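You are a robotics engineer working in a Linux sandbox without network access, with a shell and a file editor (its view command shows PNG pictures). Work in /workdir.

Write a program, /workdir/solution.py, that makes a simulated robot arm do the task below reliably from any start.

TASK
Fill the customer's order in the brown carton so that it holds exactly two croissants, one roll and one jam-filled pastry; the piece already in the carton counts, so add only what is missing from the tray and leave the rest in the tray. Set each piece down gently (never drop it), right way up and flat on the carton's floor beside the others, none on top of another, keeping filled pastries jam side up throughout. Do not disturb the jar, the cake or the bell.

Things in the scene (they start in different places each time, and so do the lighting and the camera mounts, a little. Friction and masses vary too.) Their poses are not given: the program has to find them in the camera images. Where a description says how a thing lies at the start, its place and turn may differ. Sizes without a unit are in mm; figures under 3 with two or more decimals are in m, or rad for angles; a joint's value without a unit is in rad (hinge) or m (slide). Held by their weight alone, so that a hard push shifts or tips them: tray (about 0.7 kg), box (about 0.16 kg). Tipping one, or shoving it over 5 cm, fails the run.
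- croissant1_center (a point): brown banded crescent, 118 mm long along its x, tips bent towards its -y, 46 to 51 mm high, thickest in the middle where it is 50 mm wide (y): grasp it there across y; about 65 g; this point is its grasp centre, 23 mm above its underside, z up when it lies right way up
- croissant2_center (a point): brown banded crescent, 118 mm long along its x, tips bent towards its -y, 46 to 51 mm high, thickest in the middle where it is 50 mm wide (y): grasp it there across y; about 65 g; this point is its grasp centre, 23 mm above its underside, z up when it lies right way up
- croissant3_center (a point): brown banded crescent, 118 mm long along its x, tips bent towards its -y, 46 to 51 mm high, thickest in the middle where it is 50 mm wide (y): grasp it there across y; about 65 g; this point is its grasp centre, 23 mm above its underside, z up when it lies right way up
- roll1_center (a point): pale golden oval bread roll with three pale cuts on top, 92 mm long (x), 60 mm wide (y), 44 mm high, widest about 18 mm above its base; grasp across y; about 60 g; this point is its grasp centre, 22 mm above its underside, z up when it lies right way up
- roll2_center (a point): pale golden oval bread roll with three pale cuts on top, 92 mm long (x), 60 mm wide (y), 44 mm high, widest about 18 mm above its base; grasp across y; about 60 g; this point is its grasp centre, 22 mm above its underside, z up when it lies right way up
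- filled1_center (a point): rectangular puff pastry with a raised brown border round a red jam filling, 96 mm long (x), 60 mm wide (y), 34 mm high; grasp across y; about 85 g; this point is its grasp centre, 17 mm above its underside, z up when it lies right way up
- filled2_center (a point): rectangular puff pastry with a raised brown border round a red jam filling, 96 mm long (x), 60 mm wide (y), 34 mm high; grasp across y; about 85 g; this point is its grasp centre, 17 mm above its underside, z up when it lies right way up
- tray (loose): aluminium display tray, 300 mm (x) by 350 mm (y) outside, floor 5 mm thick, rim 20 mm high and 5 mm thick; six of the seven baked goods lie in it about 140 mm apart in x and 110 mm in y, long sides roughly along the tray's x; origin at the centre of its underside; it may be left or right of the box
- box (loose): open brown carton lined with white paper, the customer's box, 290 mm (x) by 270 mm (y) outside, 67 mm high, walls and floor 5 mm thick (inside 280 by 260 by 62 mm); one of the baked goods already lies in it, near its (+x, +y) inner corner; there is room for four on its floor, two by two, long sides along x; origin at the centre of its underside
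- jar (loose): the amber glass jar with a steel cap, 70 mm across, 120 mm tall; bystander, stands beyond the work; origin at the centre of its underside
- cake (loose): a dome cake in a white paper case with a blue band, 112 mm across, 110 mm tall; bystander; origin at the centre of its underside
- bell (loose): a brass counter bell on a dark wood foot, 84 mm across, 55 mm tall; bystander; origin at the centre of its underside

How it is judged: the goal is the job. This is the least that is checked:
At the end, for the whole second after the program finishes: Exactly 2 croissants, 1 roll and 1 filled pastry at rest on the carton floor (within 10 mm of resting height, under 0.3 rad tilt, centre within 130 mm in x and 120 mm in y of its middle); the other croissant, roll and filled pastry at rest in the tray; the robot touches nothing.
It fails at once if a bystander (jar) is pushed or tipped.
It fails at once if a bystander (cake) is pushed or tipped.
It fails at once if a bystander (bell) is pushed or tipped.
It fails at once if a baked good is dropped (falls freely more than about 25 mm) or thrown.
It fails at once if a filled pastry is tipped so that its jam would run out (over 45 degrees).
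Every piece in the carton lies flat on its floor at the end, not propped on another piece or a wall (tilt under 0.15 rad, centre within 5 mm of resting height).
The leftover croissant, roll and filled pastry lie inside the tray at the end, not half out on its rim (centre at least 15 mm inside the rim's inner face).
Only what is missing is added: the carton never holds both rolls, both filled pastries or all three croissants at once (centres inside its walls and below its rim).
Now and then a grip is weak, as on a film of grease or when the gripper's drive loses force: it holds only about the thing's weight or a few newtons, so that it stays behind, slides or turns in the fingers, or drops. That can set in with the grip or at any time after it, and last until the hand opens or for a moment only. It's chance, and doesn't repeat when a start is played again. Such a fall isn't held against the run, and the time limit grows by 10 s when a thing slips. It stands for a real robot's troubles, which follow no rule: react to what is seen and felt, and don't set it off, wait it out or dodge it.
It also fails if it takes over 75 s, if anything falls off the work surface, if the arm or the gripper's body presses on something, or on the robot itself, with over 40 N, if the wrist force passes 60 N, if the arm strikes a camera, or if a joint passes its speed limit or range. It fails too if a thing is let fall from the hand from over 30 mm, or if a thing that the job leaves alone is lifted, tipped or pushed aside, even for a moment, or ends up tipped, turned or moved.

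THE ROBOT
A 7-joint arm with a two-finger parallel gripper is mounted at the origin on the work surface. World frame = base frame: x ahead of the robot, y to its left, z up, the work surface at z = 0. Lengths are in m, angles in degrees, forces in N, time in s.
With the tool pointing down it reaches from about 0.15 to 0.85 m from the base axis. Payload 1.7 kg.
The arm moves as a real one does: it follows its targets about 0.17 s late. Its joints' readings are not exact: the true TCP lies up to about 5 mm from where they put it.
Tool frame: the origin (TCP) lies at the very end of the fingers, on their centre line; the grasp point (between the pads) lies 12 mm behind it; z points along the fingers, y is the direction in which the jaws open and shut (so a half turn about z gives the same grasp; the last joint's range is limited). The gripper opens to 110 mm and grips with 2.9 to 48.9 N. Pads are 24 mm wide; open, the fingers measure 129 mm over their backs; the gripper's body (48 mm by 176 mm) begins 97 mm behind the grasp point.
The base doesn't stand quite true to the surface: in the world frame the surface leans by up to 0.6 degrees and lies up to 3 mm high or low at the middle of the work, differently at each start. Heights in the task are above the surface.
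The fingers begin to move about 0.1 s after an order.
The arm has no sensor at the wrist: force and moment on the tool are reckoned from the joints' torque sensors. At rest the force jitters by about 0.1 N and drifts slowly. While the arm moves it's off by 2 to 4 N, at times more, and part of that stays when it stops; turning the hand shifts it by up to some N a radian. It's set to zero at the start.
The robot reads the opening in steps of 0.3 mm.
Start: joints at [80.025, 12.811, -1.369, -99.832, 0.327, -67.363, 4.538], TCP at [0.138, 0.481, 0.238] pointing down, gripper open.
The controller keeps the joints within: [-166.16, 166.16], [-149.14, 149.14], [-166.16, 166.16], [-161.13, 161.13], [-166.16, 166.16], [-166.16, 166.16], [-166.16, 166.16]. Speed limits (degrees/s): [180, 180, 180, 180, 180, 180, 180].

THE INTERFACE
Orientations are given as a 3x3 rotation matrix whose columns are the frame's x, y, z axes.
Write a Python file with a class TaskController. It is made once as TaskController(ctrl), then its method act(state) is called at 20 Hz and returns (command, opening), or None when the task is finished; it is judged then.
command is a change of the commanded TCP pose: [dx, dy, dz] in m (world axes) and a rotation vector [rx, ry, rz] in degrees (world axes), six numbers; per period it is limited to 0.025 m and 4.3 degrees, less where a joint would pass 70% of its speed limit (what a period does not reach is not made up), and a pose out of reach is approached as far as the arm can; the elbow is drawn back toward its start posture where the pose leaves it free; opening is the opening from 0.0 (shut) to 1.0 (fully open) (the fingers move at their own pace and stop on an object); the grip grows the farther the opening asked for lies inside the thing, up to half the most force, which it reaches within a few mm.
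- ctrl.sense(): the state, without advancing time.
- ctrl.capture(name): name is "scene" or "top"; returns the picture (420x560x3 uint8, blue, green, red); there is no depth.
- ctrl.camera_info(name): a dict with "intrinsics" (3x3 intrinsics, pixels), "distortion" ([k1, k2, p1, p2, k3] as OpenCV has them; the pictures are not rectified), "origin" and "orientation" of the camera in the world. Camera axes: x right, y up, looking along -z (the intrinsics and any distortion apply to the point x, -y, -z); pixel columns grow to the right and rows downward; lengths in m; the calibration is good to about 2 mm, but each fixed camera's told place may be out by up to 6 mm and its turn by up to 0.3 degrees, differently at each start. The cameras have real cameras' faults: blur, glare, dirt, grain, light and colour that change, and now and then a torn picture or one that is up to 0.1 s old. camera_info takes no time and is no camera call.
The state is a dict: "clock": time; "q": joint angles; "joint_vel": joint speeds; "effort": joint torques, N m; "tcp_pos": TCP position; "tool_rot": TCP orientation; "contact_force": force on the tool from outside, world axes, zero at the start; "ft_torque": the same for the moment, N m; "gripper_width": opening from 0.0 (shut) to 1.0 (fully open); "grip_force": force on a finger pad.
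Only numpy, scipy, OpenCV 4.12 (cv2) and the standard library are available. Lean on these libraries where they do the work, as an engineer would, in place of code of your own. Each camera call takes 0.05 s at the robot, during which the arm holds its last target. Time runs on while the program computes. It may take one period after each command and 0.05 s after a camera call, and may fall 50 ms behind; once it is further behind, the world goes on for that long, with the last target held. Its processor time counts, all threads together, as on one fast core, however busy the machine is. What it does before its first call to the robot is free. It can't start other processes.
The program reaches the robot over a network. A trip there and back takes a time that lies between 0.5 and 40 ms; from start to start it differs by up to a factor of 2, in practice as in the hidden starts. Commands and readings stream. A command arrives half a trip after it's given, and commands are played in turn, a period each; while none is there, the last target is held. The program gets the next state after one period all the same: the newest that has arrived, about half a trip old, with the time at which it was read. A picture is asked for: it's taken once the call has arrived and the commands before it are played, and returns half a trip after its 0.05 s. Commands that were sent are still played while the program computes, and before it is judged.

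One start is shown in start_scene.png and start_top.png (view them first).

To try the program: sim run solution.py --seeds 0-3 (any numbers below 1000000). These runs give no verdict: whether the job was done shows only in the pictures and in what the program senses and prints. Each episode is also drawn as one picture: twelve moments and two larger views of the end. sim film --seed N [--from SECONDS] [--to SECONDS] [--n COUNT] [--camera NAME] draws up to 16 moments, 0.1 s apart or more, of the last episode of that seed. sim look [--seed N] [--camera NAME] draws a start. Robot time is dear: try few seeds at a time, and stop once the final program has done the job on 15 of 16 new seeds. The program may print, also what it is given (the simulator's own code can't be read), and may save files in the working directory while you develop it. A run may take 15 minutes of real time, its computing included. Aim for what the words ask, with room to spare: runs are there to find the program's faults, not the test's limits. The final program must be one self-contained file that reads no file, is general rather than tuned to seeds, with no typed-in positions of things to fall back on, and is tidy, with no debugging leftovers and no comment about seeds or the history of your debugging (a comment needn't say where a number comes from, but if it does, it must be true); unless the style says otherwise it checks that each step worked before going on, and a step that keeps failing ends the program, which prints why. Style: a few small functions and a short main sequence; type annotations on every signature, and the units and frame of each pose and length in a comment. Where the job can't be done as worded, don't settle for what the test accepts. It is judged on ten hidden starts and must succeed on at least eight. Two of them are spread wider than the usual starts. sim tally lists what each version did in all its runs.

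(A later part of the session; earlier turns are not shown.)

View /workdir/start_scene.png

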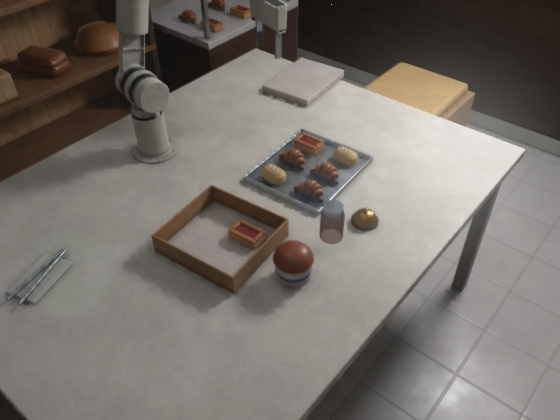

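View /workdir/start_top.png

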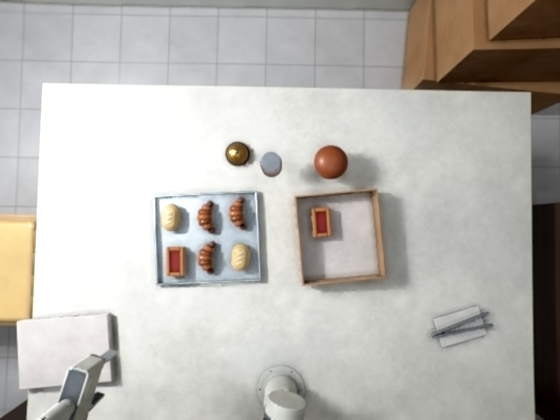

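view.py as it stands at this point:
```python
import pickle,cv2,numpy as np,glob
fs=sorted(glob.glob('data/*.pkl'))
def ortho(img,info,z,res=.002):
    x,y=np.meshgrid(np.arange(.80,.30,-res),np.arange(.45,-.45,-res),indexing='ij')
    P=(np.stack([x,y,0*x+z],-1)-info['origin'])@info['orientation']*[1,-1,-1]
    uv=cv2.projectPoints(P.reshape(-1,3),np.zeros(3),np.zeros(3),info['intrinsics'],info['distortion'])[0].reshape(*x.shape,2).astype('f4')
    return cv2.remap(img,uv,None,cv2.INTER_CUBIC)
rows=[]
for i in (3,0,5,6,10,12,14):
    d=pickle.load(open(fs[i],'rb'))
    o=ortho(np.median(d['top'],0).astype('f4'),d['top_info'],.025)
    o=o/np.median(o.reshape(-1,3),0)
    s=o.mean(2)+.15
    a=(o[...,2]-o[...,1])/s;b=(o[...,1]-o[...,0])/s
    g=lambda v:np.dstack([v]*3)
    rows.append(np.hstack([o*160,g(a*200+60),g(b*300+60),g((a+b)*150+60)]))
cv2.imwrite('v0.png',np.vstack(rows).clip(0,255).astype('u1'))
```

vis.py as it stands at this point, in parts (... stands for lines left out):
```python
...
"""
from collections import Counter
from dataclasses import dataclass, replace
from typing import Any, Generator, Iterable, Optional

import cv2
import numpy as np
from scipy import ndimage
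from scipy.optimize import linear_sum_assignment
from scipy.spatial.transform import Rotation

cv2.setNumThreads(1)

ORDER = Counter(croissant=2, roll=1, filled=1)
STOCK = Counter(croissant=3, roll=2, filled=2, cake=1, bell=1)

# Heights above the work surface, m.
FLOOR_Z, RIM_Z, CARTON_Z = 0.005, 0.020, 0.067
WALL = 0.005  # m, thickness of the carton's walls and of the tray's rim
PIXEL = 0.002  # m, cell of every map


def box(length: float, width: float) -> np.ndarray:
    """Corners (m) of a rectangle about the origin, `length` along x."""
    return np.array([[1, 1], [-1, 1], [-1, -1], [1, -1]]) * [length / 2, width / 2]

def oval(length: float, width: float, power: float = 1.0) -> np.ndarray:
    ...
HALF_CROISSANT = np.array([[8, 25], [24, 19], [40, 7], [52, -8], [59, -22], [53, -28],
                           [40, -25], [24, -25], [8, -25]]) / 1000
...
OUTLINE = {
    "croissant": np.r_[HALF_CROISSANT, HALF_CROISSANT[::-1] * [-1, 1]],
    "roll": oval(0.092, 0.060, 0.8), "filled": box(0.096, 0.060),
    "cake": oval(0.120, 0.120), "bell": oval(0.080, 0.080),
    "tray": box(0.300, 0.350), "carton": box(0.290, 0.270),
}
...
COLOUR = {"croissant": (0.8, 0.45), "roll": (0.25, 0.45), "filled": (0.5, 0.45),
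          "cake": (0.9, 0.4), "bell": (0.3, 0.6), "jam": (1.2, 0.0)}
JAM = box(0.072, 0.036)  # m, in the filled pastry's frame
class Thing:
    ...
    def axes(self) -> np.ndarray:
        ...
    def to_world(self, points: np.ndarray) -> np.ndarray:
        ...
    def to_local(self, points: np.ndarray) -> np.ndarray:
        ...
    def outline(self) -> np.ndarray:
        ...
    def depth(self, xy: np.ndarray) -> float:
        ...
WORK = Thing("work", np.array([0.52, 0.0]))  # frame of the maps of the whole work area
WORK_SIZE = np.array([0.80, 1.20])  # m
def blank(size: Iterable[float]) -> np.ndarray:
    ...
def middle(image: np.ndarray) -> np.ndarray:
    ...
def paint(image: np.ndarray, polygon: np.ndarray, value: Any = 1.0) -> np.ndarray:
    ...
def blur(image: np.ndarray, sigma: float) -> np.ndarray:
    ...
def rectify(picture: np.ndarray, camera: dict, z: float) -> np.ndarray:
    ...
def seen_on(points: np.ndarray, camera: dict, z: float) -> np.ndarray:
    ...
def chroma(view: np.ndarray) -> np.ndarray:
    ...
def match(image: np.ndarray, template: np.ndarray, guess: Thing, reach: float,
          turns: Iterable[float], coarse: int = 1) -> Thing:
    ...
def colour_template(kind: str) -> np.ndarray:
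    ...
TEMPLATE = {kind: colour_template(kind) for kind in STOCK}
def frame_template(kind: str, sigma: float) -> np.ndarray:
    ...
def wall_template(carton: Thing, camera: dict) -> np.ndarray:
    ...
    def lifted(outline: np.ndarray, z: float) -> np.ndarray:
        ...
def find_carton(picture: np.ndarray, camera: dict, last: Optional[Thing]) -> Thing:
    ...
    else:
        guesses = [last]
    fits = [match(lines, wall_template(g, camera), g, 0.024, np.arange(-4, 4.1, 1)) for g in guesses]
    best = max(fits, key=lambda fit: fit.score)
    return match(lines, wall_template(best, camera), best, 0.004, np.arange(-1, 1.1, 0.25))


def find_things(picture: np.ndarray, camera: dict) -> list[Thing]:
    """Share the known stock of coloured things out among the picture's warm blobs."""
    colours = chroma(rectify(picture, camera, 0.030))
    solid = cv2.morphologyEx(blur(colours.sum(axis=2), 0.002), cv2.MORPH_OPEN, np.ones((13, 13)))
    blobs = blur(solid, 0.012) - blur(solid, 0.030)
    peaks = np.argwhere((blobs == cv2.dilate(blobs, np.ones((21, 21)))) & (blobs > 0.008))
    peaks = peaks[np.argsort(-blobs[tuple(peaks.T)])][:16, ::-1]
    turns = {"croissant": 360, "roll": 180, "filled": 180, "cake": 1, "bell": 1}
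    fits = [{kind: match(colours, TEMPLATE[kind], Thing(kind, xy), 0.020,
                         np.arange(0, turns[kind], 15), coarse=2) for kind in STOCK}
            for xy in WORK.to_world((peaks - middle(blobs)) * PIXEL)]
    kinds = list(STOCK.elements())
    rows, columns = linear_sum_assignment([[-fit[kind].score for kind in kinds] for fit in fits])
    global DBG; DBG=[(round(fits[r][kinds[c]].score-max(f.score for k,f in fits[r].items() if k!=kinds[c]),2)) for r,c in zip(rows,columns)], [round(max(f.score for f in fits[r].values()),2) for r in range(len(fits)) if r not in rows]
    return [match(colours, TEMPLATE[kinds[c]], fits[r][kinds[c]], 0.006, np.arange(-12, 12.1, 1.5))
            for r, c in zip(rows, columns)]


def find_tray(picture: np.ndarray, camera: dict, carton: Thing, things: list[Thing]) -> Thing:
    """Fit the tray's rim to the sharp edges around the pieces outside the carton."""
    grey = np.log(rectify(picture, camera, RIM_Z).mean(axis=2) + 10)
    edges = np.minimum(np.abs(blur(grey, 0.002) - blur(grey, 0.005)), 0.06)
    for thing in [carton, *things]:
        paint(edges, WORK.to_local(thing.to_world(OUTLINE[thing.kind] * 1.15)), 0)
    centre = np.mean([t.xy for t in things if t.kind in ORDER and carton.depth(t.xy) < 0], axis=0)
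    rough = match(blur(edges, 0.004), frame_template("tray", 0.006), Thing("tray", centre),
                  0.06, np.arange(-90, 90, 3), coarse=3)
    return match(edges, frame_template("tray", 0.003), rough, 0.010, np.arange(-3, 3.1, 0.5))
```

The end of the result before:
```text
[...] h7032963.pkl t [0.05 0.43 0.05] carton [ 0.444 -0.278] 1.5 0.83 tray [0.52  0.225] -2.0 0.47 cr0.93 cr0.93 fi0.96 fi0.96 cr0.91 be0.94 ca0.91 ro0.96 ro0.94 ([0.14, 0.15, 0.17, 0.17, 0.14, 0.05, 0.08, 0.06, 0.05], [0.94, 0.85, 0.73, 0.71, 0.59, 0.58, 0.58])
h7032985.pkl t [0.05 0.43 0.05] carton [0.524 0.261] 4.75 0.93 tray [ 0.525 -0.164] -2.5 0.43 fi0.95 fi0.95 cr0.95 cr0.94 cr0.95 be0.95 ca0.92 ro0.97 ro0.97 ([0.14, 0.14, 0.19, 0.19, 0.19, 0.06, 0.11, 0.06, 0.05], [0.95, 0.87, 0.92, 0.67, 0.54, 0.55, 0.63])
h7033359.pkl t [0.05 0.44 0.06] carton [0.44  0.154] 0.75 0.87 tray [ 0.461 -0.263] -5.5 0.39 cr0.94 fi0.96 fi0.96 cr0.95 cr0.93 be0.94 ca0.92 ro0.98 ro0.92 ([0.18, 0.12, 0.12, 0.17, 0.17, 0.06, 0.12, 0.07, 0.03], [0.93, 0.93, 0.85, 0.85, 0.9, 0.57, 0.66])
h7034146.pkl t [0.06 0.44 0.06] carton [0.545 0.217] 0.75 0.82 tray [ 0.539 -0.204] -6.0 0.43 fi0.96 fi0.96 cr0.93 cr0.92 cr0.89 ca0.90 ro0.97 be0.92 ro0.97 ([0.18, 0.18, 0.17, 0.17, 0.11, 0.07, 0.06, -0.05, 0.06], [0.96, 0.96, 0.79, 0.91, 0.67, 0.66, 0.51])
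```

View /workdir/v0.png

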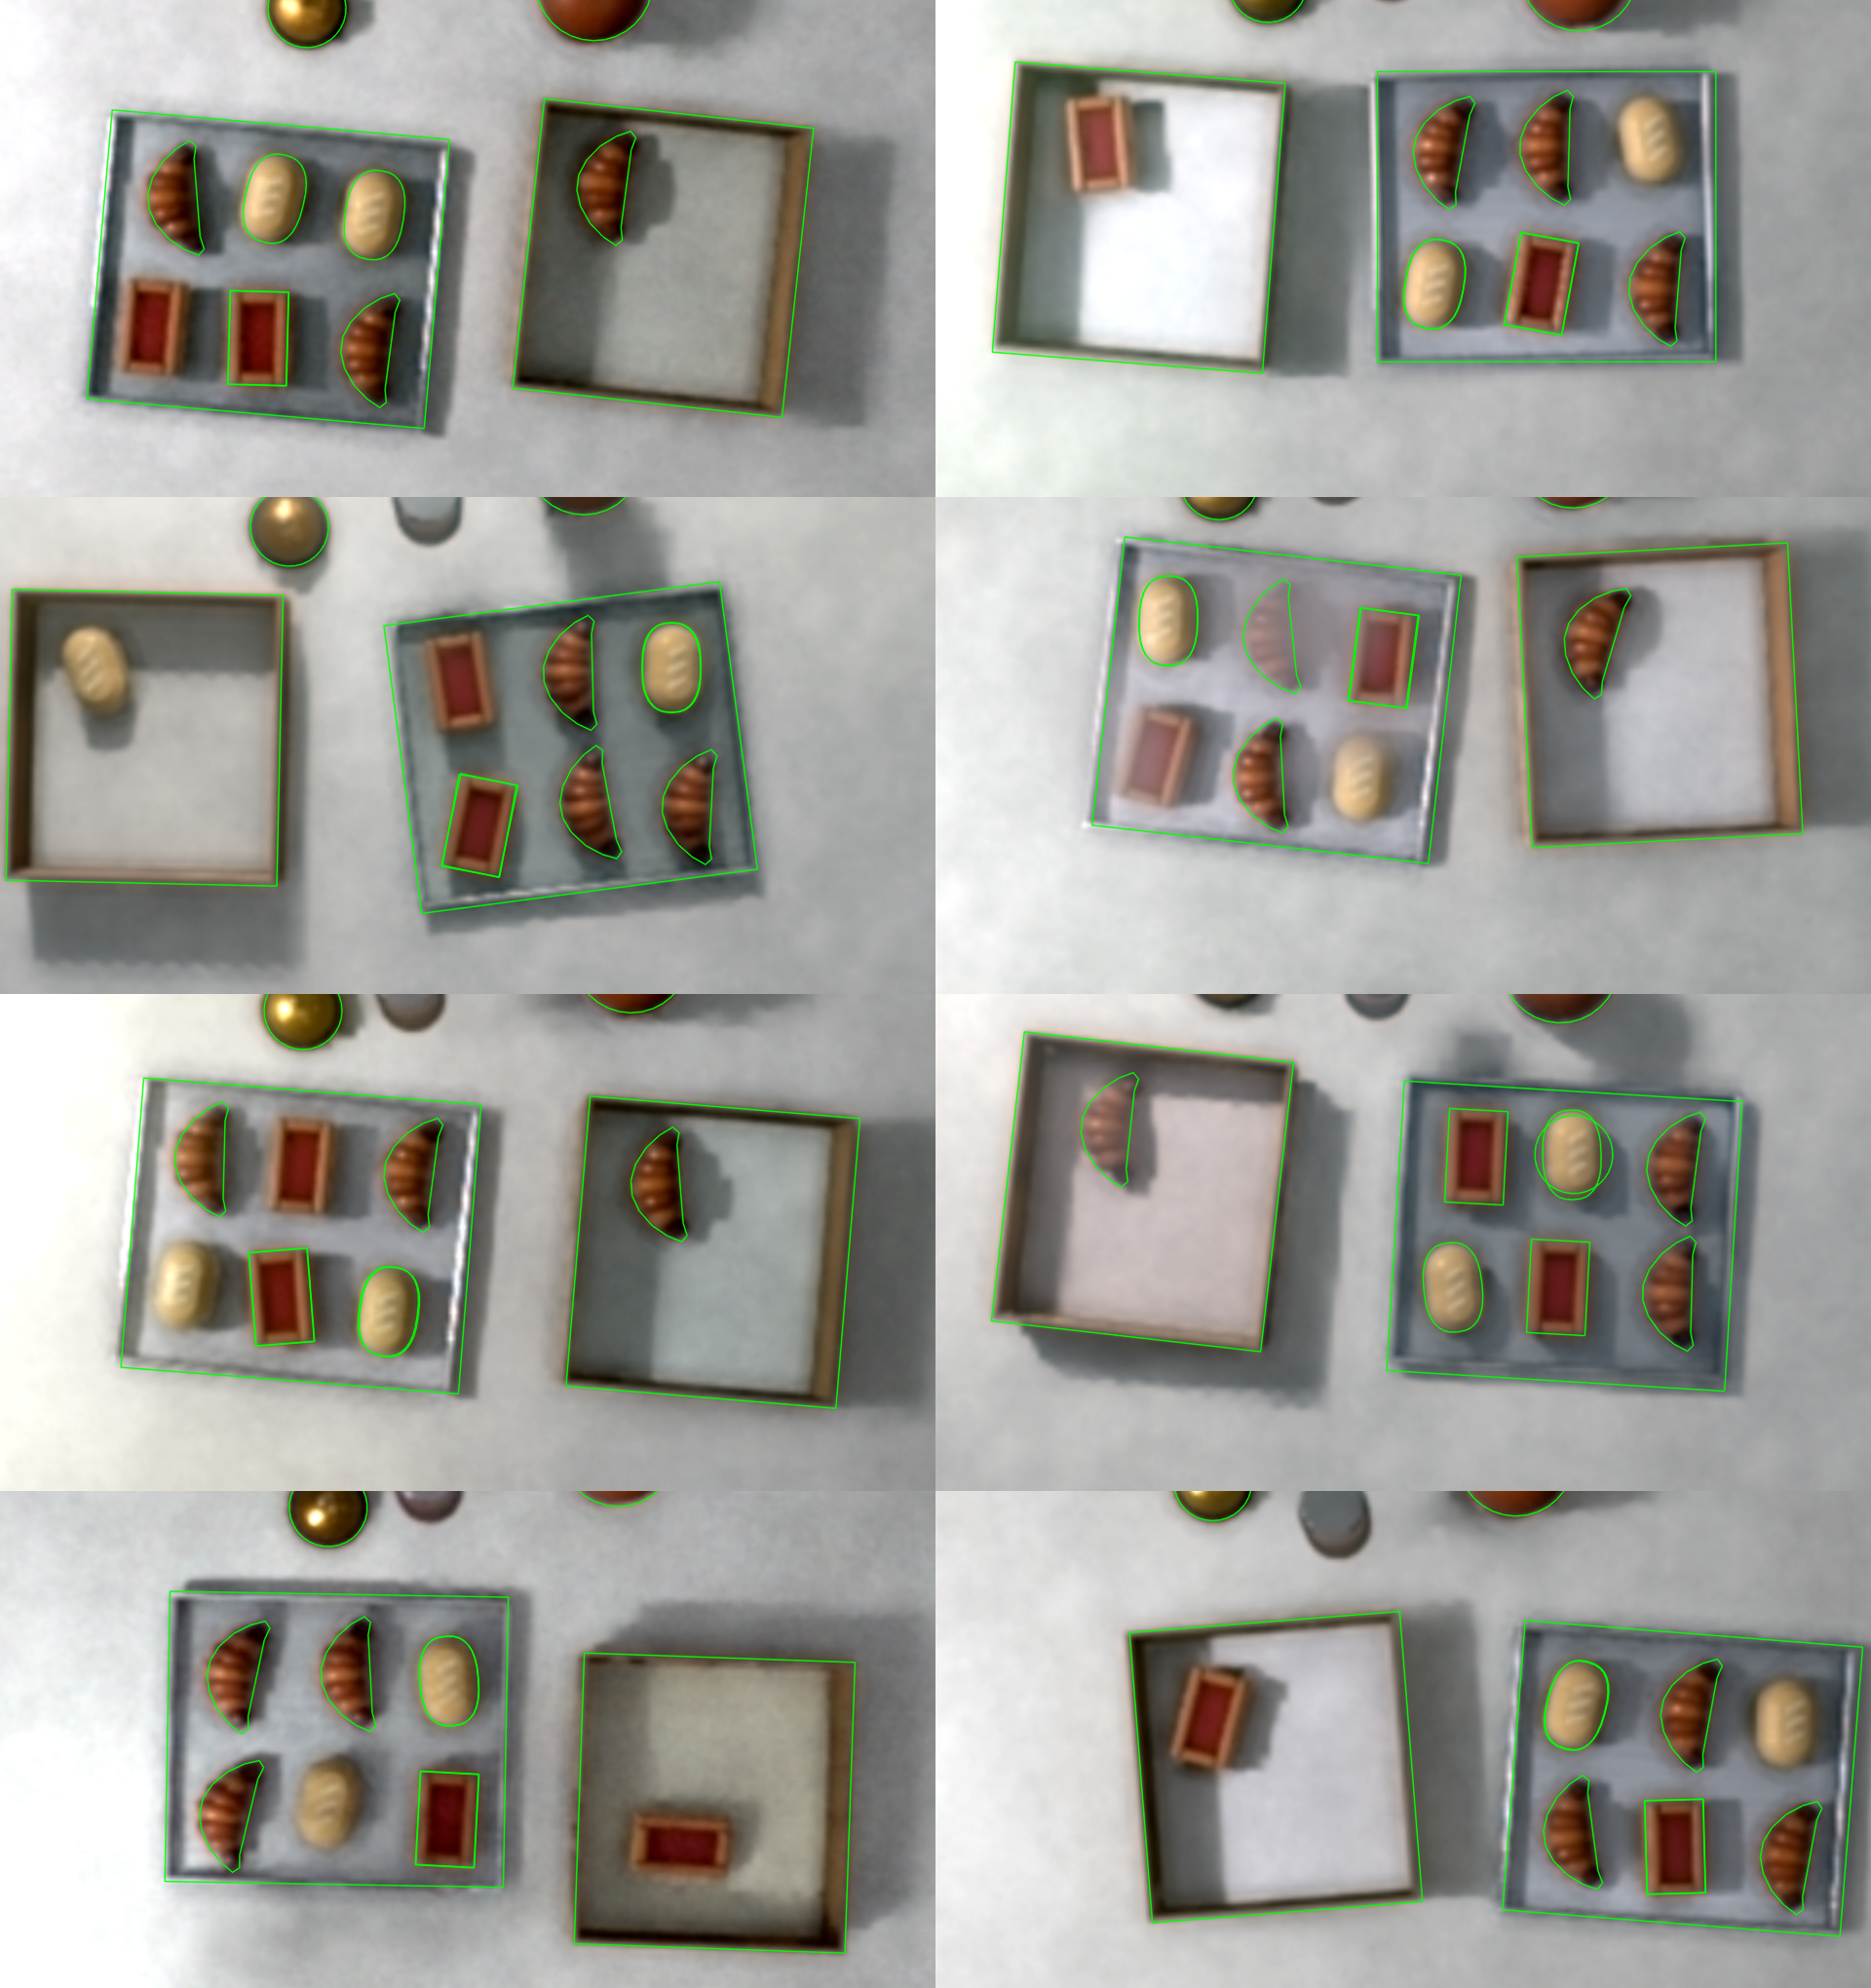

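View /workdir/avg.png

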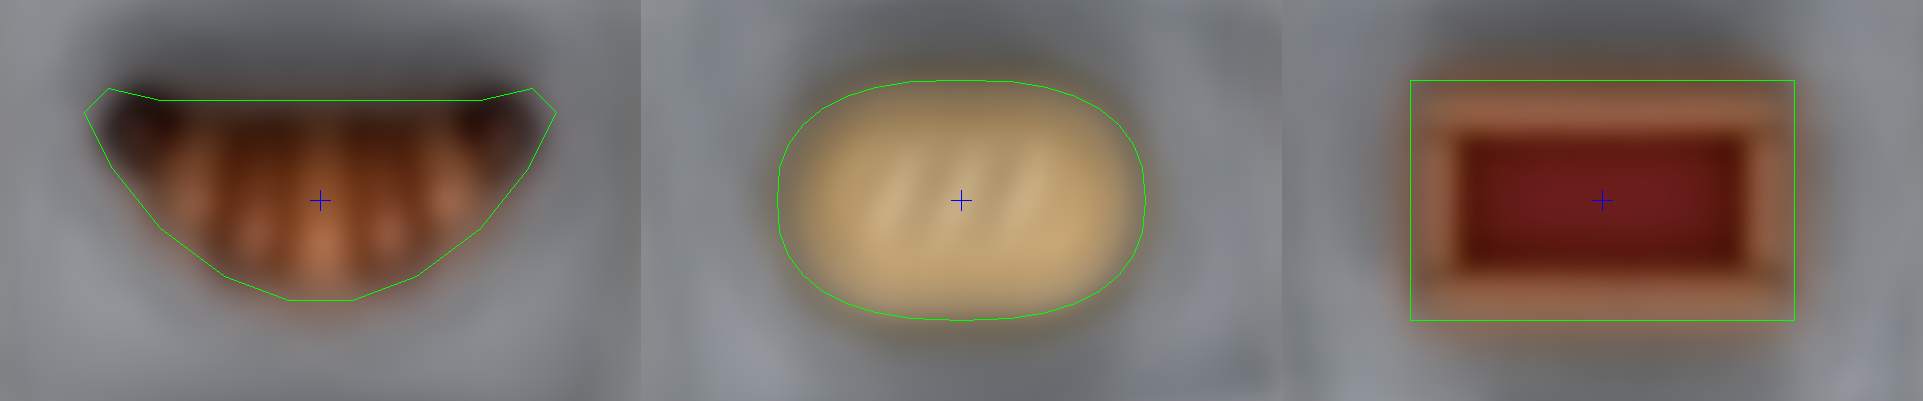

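```bash
cd /workdir; python3 - <<'E'
s=open('vis.py').read()
a=s.index('def find_things');b=s.index('def find_tray')
s=s[:a]+'''def find_things(picture: np.ndarray, camera: dict) -> list[Thing]:
    """Share the known stock of coloured things out among the picture's warm blobs."""
    colours = chroma(rectify(picture, camera, 0.030))
    warmth = blur(colours.sum(axis=2), 0.002)
    solid = cv2.morphologyEx(warmth, cv2.MORPH_OPEN, np.ones((11, 11)))
    solid = cv2.morphologyEx(solid, cv2.MORPH_TOPHAT, np.ones((71, 71)))
    fits = []
    for _ in range(STOCK.total() + 3):
        peak = cv2.minMaxLoc(blur(solid, 0.010))[3]
        xy = WORK.to_world((peak - middle(solid)) * PIXEL)
        fit = {kind: match(colours, TEMPLATE[kind], Thing(kind, xy), 0.024,
                           np.arange(0, SYMMETRY[kind], 15), coarse=2) for kind in STOCK}
        best = max(fit.values(), key=lambda thing: thing.score)
        paint(solid, WORK.to_local(best.to_world(OUTLINE[best.kind] * 1.25)), 0)
        cv2.circle(solid, peak, 10, 0, -1)
        if all(np.linalg.norm(best.xy - other[best.kind].xy) > 0.030 for other in fits):
            fits.append(fit)
    kinds = list(STOCK.elements())
    rows, columns = linear_sum_assignment([[-fit[kind].score for kind in kinds] for fit in fits])
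    return [match(colours, TEMPLATE[kinds[c]], fits[r][kinds[c]], 0.006, np.arange(-12, 12.1, 1.5))
            for r, c in zip(rows, columns)]


'''+s[b:]
s=s.replace('''JAM = box''','''SYMMETRY = {"croissant": 360, "roll": 180, "filled": 180, "cake": 1, "bell": 1}  # degrees
JAM = box''').replace("from scipy import ndimage\n","")
s+='''

def finger_corners(tcp: np.ndarray, rotation: np.ndarray, gap: float) -> list[np.ndarray]:
    """Corners (m, world) of the two fingers' last 60 mm, `gap` (m) apart."""
    section = box(PAD_WIDTH, FINGER)
    return [np.array([[x, y + side * (gap + FINGER) / 2, z] for x, y in section for z in (0, -0.06)])
            @ rotation.T + tcp for side in (-1, 1)]


def camera_error(pictures: list[np.ndarray], states: list[dict], camera: dict) -> Thing:
    """Where the camera sees the fingers less where the arm reports them (m, world x y),
    from what differs between two pictures of the same pose with different openings."""
    tcp, rotation = states[0]["tcp_pos"], states[0]["tool_rot"]
    first, second = (np.log(rectify(p, camera, tcp[2]).mean(axis=2) + 10) for p in pictures)
    change = np.abs(first - second - np.median(first - second))
    template = blank((0.044, 0.150))
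    for state in states:
        for corners in finger_corners(tcp, rotation, state["gripper_width"] * STROKE):
            flat = (seen_on(corners, camera, tcp[2]) - tcp[:2]).astype("f4")
            paint(template, cv2.convexHull(flat)[:, 0])
    fit = match(change, blur(template, 0.002), Thing("fingers", tcp[:2]), 0.020, [0])
    return replace(fit, xy=fit.xy - tcp[:2])
'''
s=s.replace('PIXEL = 0.002','STROKE, FINGER, PAD_WIDTH = 0.110, 0.0095, 0.024  # m: widest gap, finger thickness and width\nPIXEL = 0.002')
open('vis.py','w').write(s)
E
python3 tv.py | cut -c1-200
cat > explore.py <<'E'
import numpy as np, cv2, pickle, time
from scipy.spatial.transform import Rotation as R
def down(yaw,tilt=(0,0,0)): return R.from_rotvec(np.radians(tilt))*R.from_euler('z',yaw,degrees=True)*R.from_euler('x',180,degrees=True)
class TaskController:
    def __init__(s, ctrl):
        s.c=ctrl; s.g=s.main(); s.log=[]; s.op=1.; s.pics=[]; s.p=None
    def act(s, st):
        s.st=st
        if s.p is None: s.p=st['tcp_pos'].copy(); s.r=R.from_matrix(st['tool_rot'])
        s.log.append(dict(st,cmd=s.p.copy(),op=s.op))
        c=next(s.g,None)
        return None if c is None else (c,s.op)
    def move(s,p,r,T):
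        n=int(T*20); d=np.array(p)-s.p; w=(r*s.r.inv()).as_rotvec(degrees=True)
        u=np.linspace(0,1,n+1); u=u*u*(3-2*u)
        for k in np.diff(u):
            s.p=s.p+k*d; yield np.r_[k*d,k*w]
        s.r=r
    def wait(s,T):
        for _ in range(int(T*20)): yield np.zeros(6)
    def snap(s):
        s.pics.append(dict(st=s.st,top=[s.c.capture('top') for _ in range(3)]))
    def main(s):
        for p,t in (((.5,.25,.10),-22),((.5,0,.10),-22),((.5,-.25,.10),-22),((.28,-.1,.10),-8)):
            yield from s.move(p,down(0,(0,t,0)),1.5); yield from s.wait(.5); s.snap()
            s.op=1.3-s.op; yield from s.wait(.9); s.snap()
        yield from s.move((.26,-.1,.02),down(0),1.); yield from s.wait(.3)
        for i in range(60):
            s.p[2]-=.00075; yield np.array([0,0,-.00075,0,0,0])
            if i==6:f0=s.st['contact_force'][2]
            if i>6 and s.st['contact_force'][2]-f0>4:break
        yield from s.wait(.5)
        yield from s.move((.26,-.1,.03),down(0),.4)
        pickle.dump(dict(log=s.log,pics=s.pics,info=s.c.camera_info('top')),open(f'ex/c{int(time.time()*1000)%10**7}.pkl','wb'))
E
sim run explore.py --seeds 0,2,6 || sim run explore.py --seeds 0-2
cat > view.py <<'E'
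import pickle,cv2,numpy as np,glob,vis as V
rows=[]
for f in sorted(glob.glob('ex/c*.pkl')):
    d=pickle.load(open(f,'rb'));r=[]
    for i in range(0,8,2):
        P=[np.median(p['top'],0).astype('f4') for p in d['pics'][i:i+2]];S=[p['st'] for p in d['pics'][i:i+2]]
        e=V.camera_error(P,S,d['info']);print(S[0]['tcp_pos'].round(3),S[0]['q'].round(),(e.xy*1000).round(1),round(e.score,2))
        o=[V.rectify(p,d['info'],.1) for p in P];c=(V.WORK.to_local(S[0]['tcp_pos'][:2])/.002+V.middle(o[0]))
        o=[cv2.getRectSubPix(x,(60,90),tuple(c)) for x in o];o.append(np.abs(np.log((o[0]+10)/(o[1]+10)))*250)
        r.append(cv2.resize(np.hstack(o),None,fx=2.6,fy=2.6))
    rows.append(np.hstack(r))
    for l in d['log'][-24:-6]: print(round(l['clock'],2),l['cmd'][2].round(4),l['tcp_pos'][2].round(4),l['contact_force'].round(1))
cv2.imwrite('v0.png',np.vstack(rows).clip(0,255).astype('u1'))
E
python3 view.py
```

View /workdir/v0.png

View /workdir/v1.png

```text
g00.pkl t [0.07 0.43 0.06] carton [ 0.526 -0.203] -6.25 0.81 tray [0.514 0.197] -5.0 0.46 fi0.96 fi0.94 ca0.90 cr0.92 cr0.93 be0.94 cr0.92 ro0.93 ro0.93 
g01.pkl t [0.06 0.43 0.06] carton [0.566 0.255] -4.5 0.86 tray [ 0.57  -0.158] -0.5 0.5 fi0.96 ca0.92 cr0.93 cr0.93 cr0.93 be0.91 fi0.95 ro0.96 ro0.97 
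g02.pkl t [0.06 0.43 0.06] carton [0.543 0.314] -1.25 0.87 tray [ 0.533 -0.116] 7.5 0.53 fi0.97 fi0.97 cr0.93 cr0.93 cr0.92 ca0.89 ro0.94 be0.90 ro0.95 
g03.pkl t [0.06 0.44 0.06] carton [ 0.586 -0.265] 3.0 0.83 tray [0.583 0.122] -6.5 0.53 ca0.92 cr0.94 be0.95 cr0.92 fi0.93 ro0.93 fi0.91 ro0.97 cr0.90 
h7021290.pkl t [0.06 0.44 0.07] carton [ 0.526 -0.253] -4.75 0.82 tray [0.544 0.165] -4.5 0.45 fi0.94 fi0.94 ca0.90 be0.95 cr0.93 cr0.93 cr0.91 ro0.92 ro0.95 
h7021516.pkl t [0.06 0.45 0.06] carton [0.586 0.251] -6.5 0.82 tray [ 0.543 -0.174] -4.0 0.45 fi0.97 fi0.97 cr0.92 cr0.93 ca0.90 ro0.97 be0.87 ro0.97 cr0.89 
h7021834.pkl t [0.06 0.44 0.06] carton [ 0.473 -0.255] -2.0 0.87 tray [0.537 0.127] -1.0 0.48 fi0.97 ca0.91 fi0.97 cr0.91 cr0.92 cr0.92 be0.91 ro0.97 ro0.97 
h7021941.pkl t [0.06 0.45 0.06] carton [0.508 0.118] 4.5 0.85 tray [ 0.497 -0.297] -4.0 0.46 fi0.95 ca0.92 fi0.95 cr0.94 cr0.94 cr0.93 be0.95 ro0.95 ro0.97 
h7025123.pkl t [0.06 0.44 0.06] carton [ 0.54  -0.318] -1.75 0.82 tray [0.52  0.118] 3.5 0.49 ca0.86 fi0.95 fi0.95 cr0.92 cr0.92 cr0.91 be0.92 ro0.94 ro0.95 
h7025278.pkl t [0.06 0.44 0.06] carton [0.57  0.232] 5.5 0.85 tray [ 0.558 -0.16 ] 3.5 0.56 fi0.96 fi0.96 ca0.93 cr0.95 cr0.95 cr0.91 be0.93 ro0.97 ro0.97 
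h7025865.pkl t [0.06 0.44 0.06] carton [ 0.588 -0.261] -5.0 0.88 tray [0.586 0.136] -7.0 0.53 cr0.94 ca0.77 cr0.94 fi0.95 cr0.92 fi0.97 be0.93 ro0.96 ro0.95 
h7026248.pkl t [0.06 0.44 0.06] carton [ 0.54  -0.295] 4.5 0.77 tray [0.561 0.118] -4.5 0.48 fi0.95 fi0.95 ca0.91 cr0.92 cr0.92 cr0.93 be0.94 ro0.98 ro0.96 
h7029019.pkl t [0.06 0.44 0.06] carton [0.571 0.144] -7.0 0.81 tray [ 0.532 -0.274] -3.5 0.51 fi0.97 fi0.97 ca0.90 cr0.93 cr0.94 be0.94 cr0.91 ro0.97 ro0.97 
h7029022.pkl t [0.06 0.45 0.06] carton [0.501 0.269] -5.25 0.89 tray [ 0.503 -0.175] -4.5 0.51 fi0.96 fi0.96 ca0.91 cr0.93 cr0.94 cr0.94 be0.91 ro0.97 ro0.93 
h7029509.pkl t [0.06 0.44 0.06] carton [0.526 0.223] 3.25 0.85 tray [ 0.515 -0.181] 5.0 0.47 fi0.96 fi0.97 ca0.91 cr0.95 cr0.95 cr0.93 be0.92 ro0.97 ro0.93 
h7030414.pkl t [0.06 0.44 0.06] carton [ 0.517 -0.29 ] -2.25 0.9 tray [0.518 0.141] -6.5 0.48 ca0.91 fi0.95 fi0.95 cr0.93 cr0.92 cr0.92 be0.94 ro0.97 ro0.98 
h7032963.pkl t [0.06 0.44 0.06] carton [ 0.444 -0.278] 1.5 0.83 tray [0.519 0.226] -2.0 0.47 ca0.91 fi0.96 fi0.94 cr0.93 cr0.93 cr0.91 be0.93 ro0.96 ro0.94 
h7032985.pkl t [0.06 0.43 0.06] carton [0.524 0.261] 4.75 0.93 tray [ 0.524 -0.163] -2.5 0.49 fi0.95 fi0.95 ca0.92 cr0.95 cr0.94 cr0.95 be0.95 ro0.97 ro0.92 
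h7033359.pkl t [0.06 0.42 0.06] carton [0.44  0.154] 0.75 0.87 tray [ 0.462 -0.262] -5.5 0.47 fi0.95 fi0.96 cr0.94 ca0.92 cr0.95 cr0.93 be0.94 ro0.98 ro0.92 
h7034146.pkl t [0.06 0.4  0.06] carton [0.545 0.217] 0.75 0.82 tray [ 0.539 -0.206] -6.0 0.42 fi0.96 fi0.96 ca0.91 cr0.93 cr0.92 be0.91 cr0.89 ro0.97 ro0.97 
seed 0: stopped at 16.62 s: the force at the wrist passed 60 N (16.62 s)
  peaks (forces smoothed over 0.04 s; joint_speed as a share of its limit): {'wrist_N': 62.57, 'joint_speed': 0.3}
seed 2: stopped at 16.56 s: the force at the wrist passed 60 N (16.56 s)
  peaks (forces smoothed over 0.04 s; joint_speed as a share of its limit): {'wrist_N': 60.29, 'joint_speed': 0.3}
seed 6: stopped at 16.02 s: the force at the wrist passed 60 N (16.02 s)
  peaks (forces smoothed over 0.04 s; joint_speed as a share of its limit): {'wrist_N': 60.71, 'joint_speed': 0.3}
seed 0 drawn, picture: /workdir/pics/film_24_0.png
seed 2 drawn, picture: /workdir/pics/film_24_2.png
seed 6 drawn, picture: /workdir/pics/film_24_6.png
3 run
Traceback (most recent call last):
  File "/workdir/view.py", line 13, in <module>
    cv2.imwrite('v0.png',np.vstack(rows).clip(0,255).astype('u1'))
                         ~~~~~~~~~^^^^^^
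ValueError: need at least one array to concatenate
```

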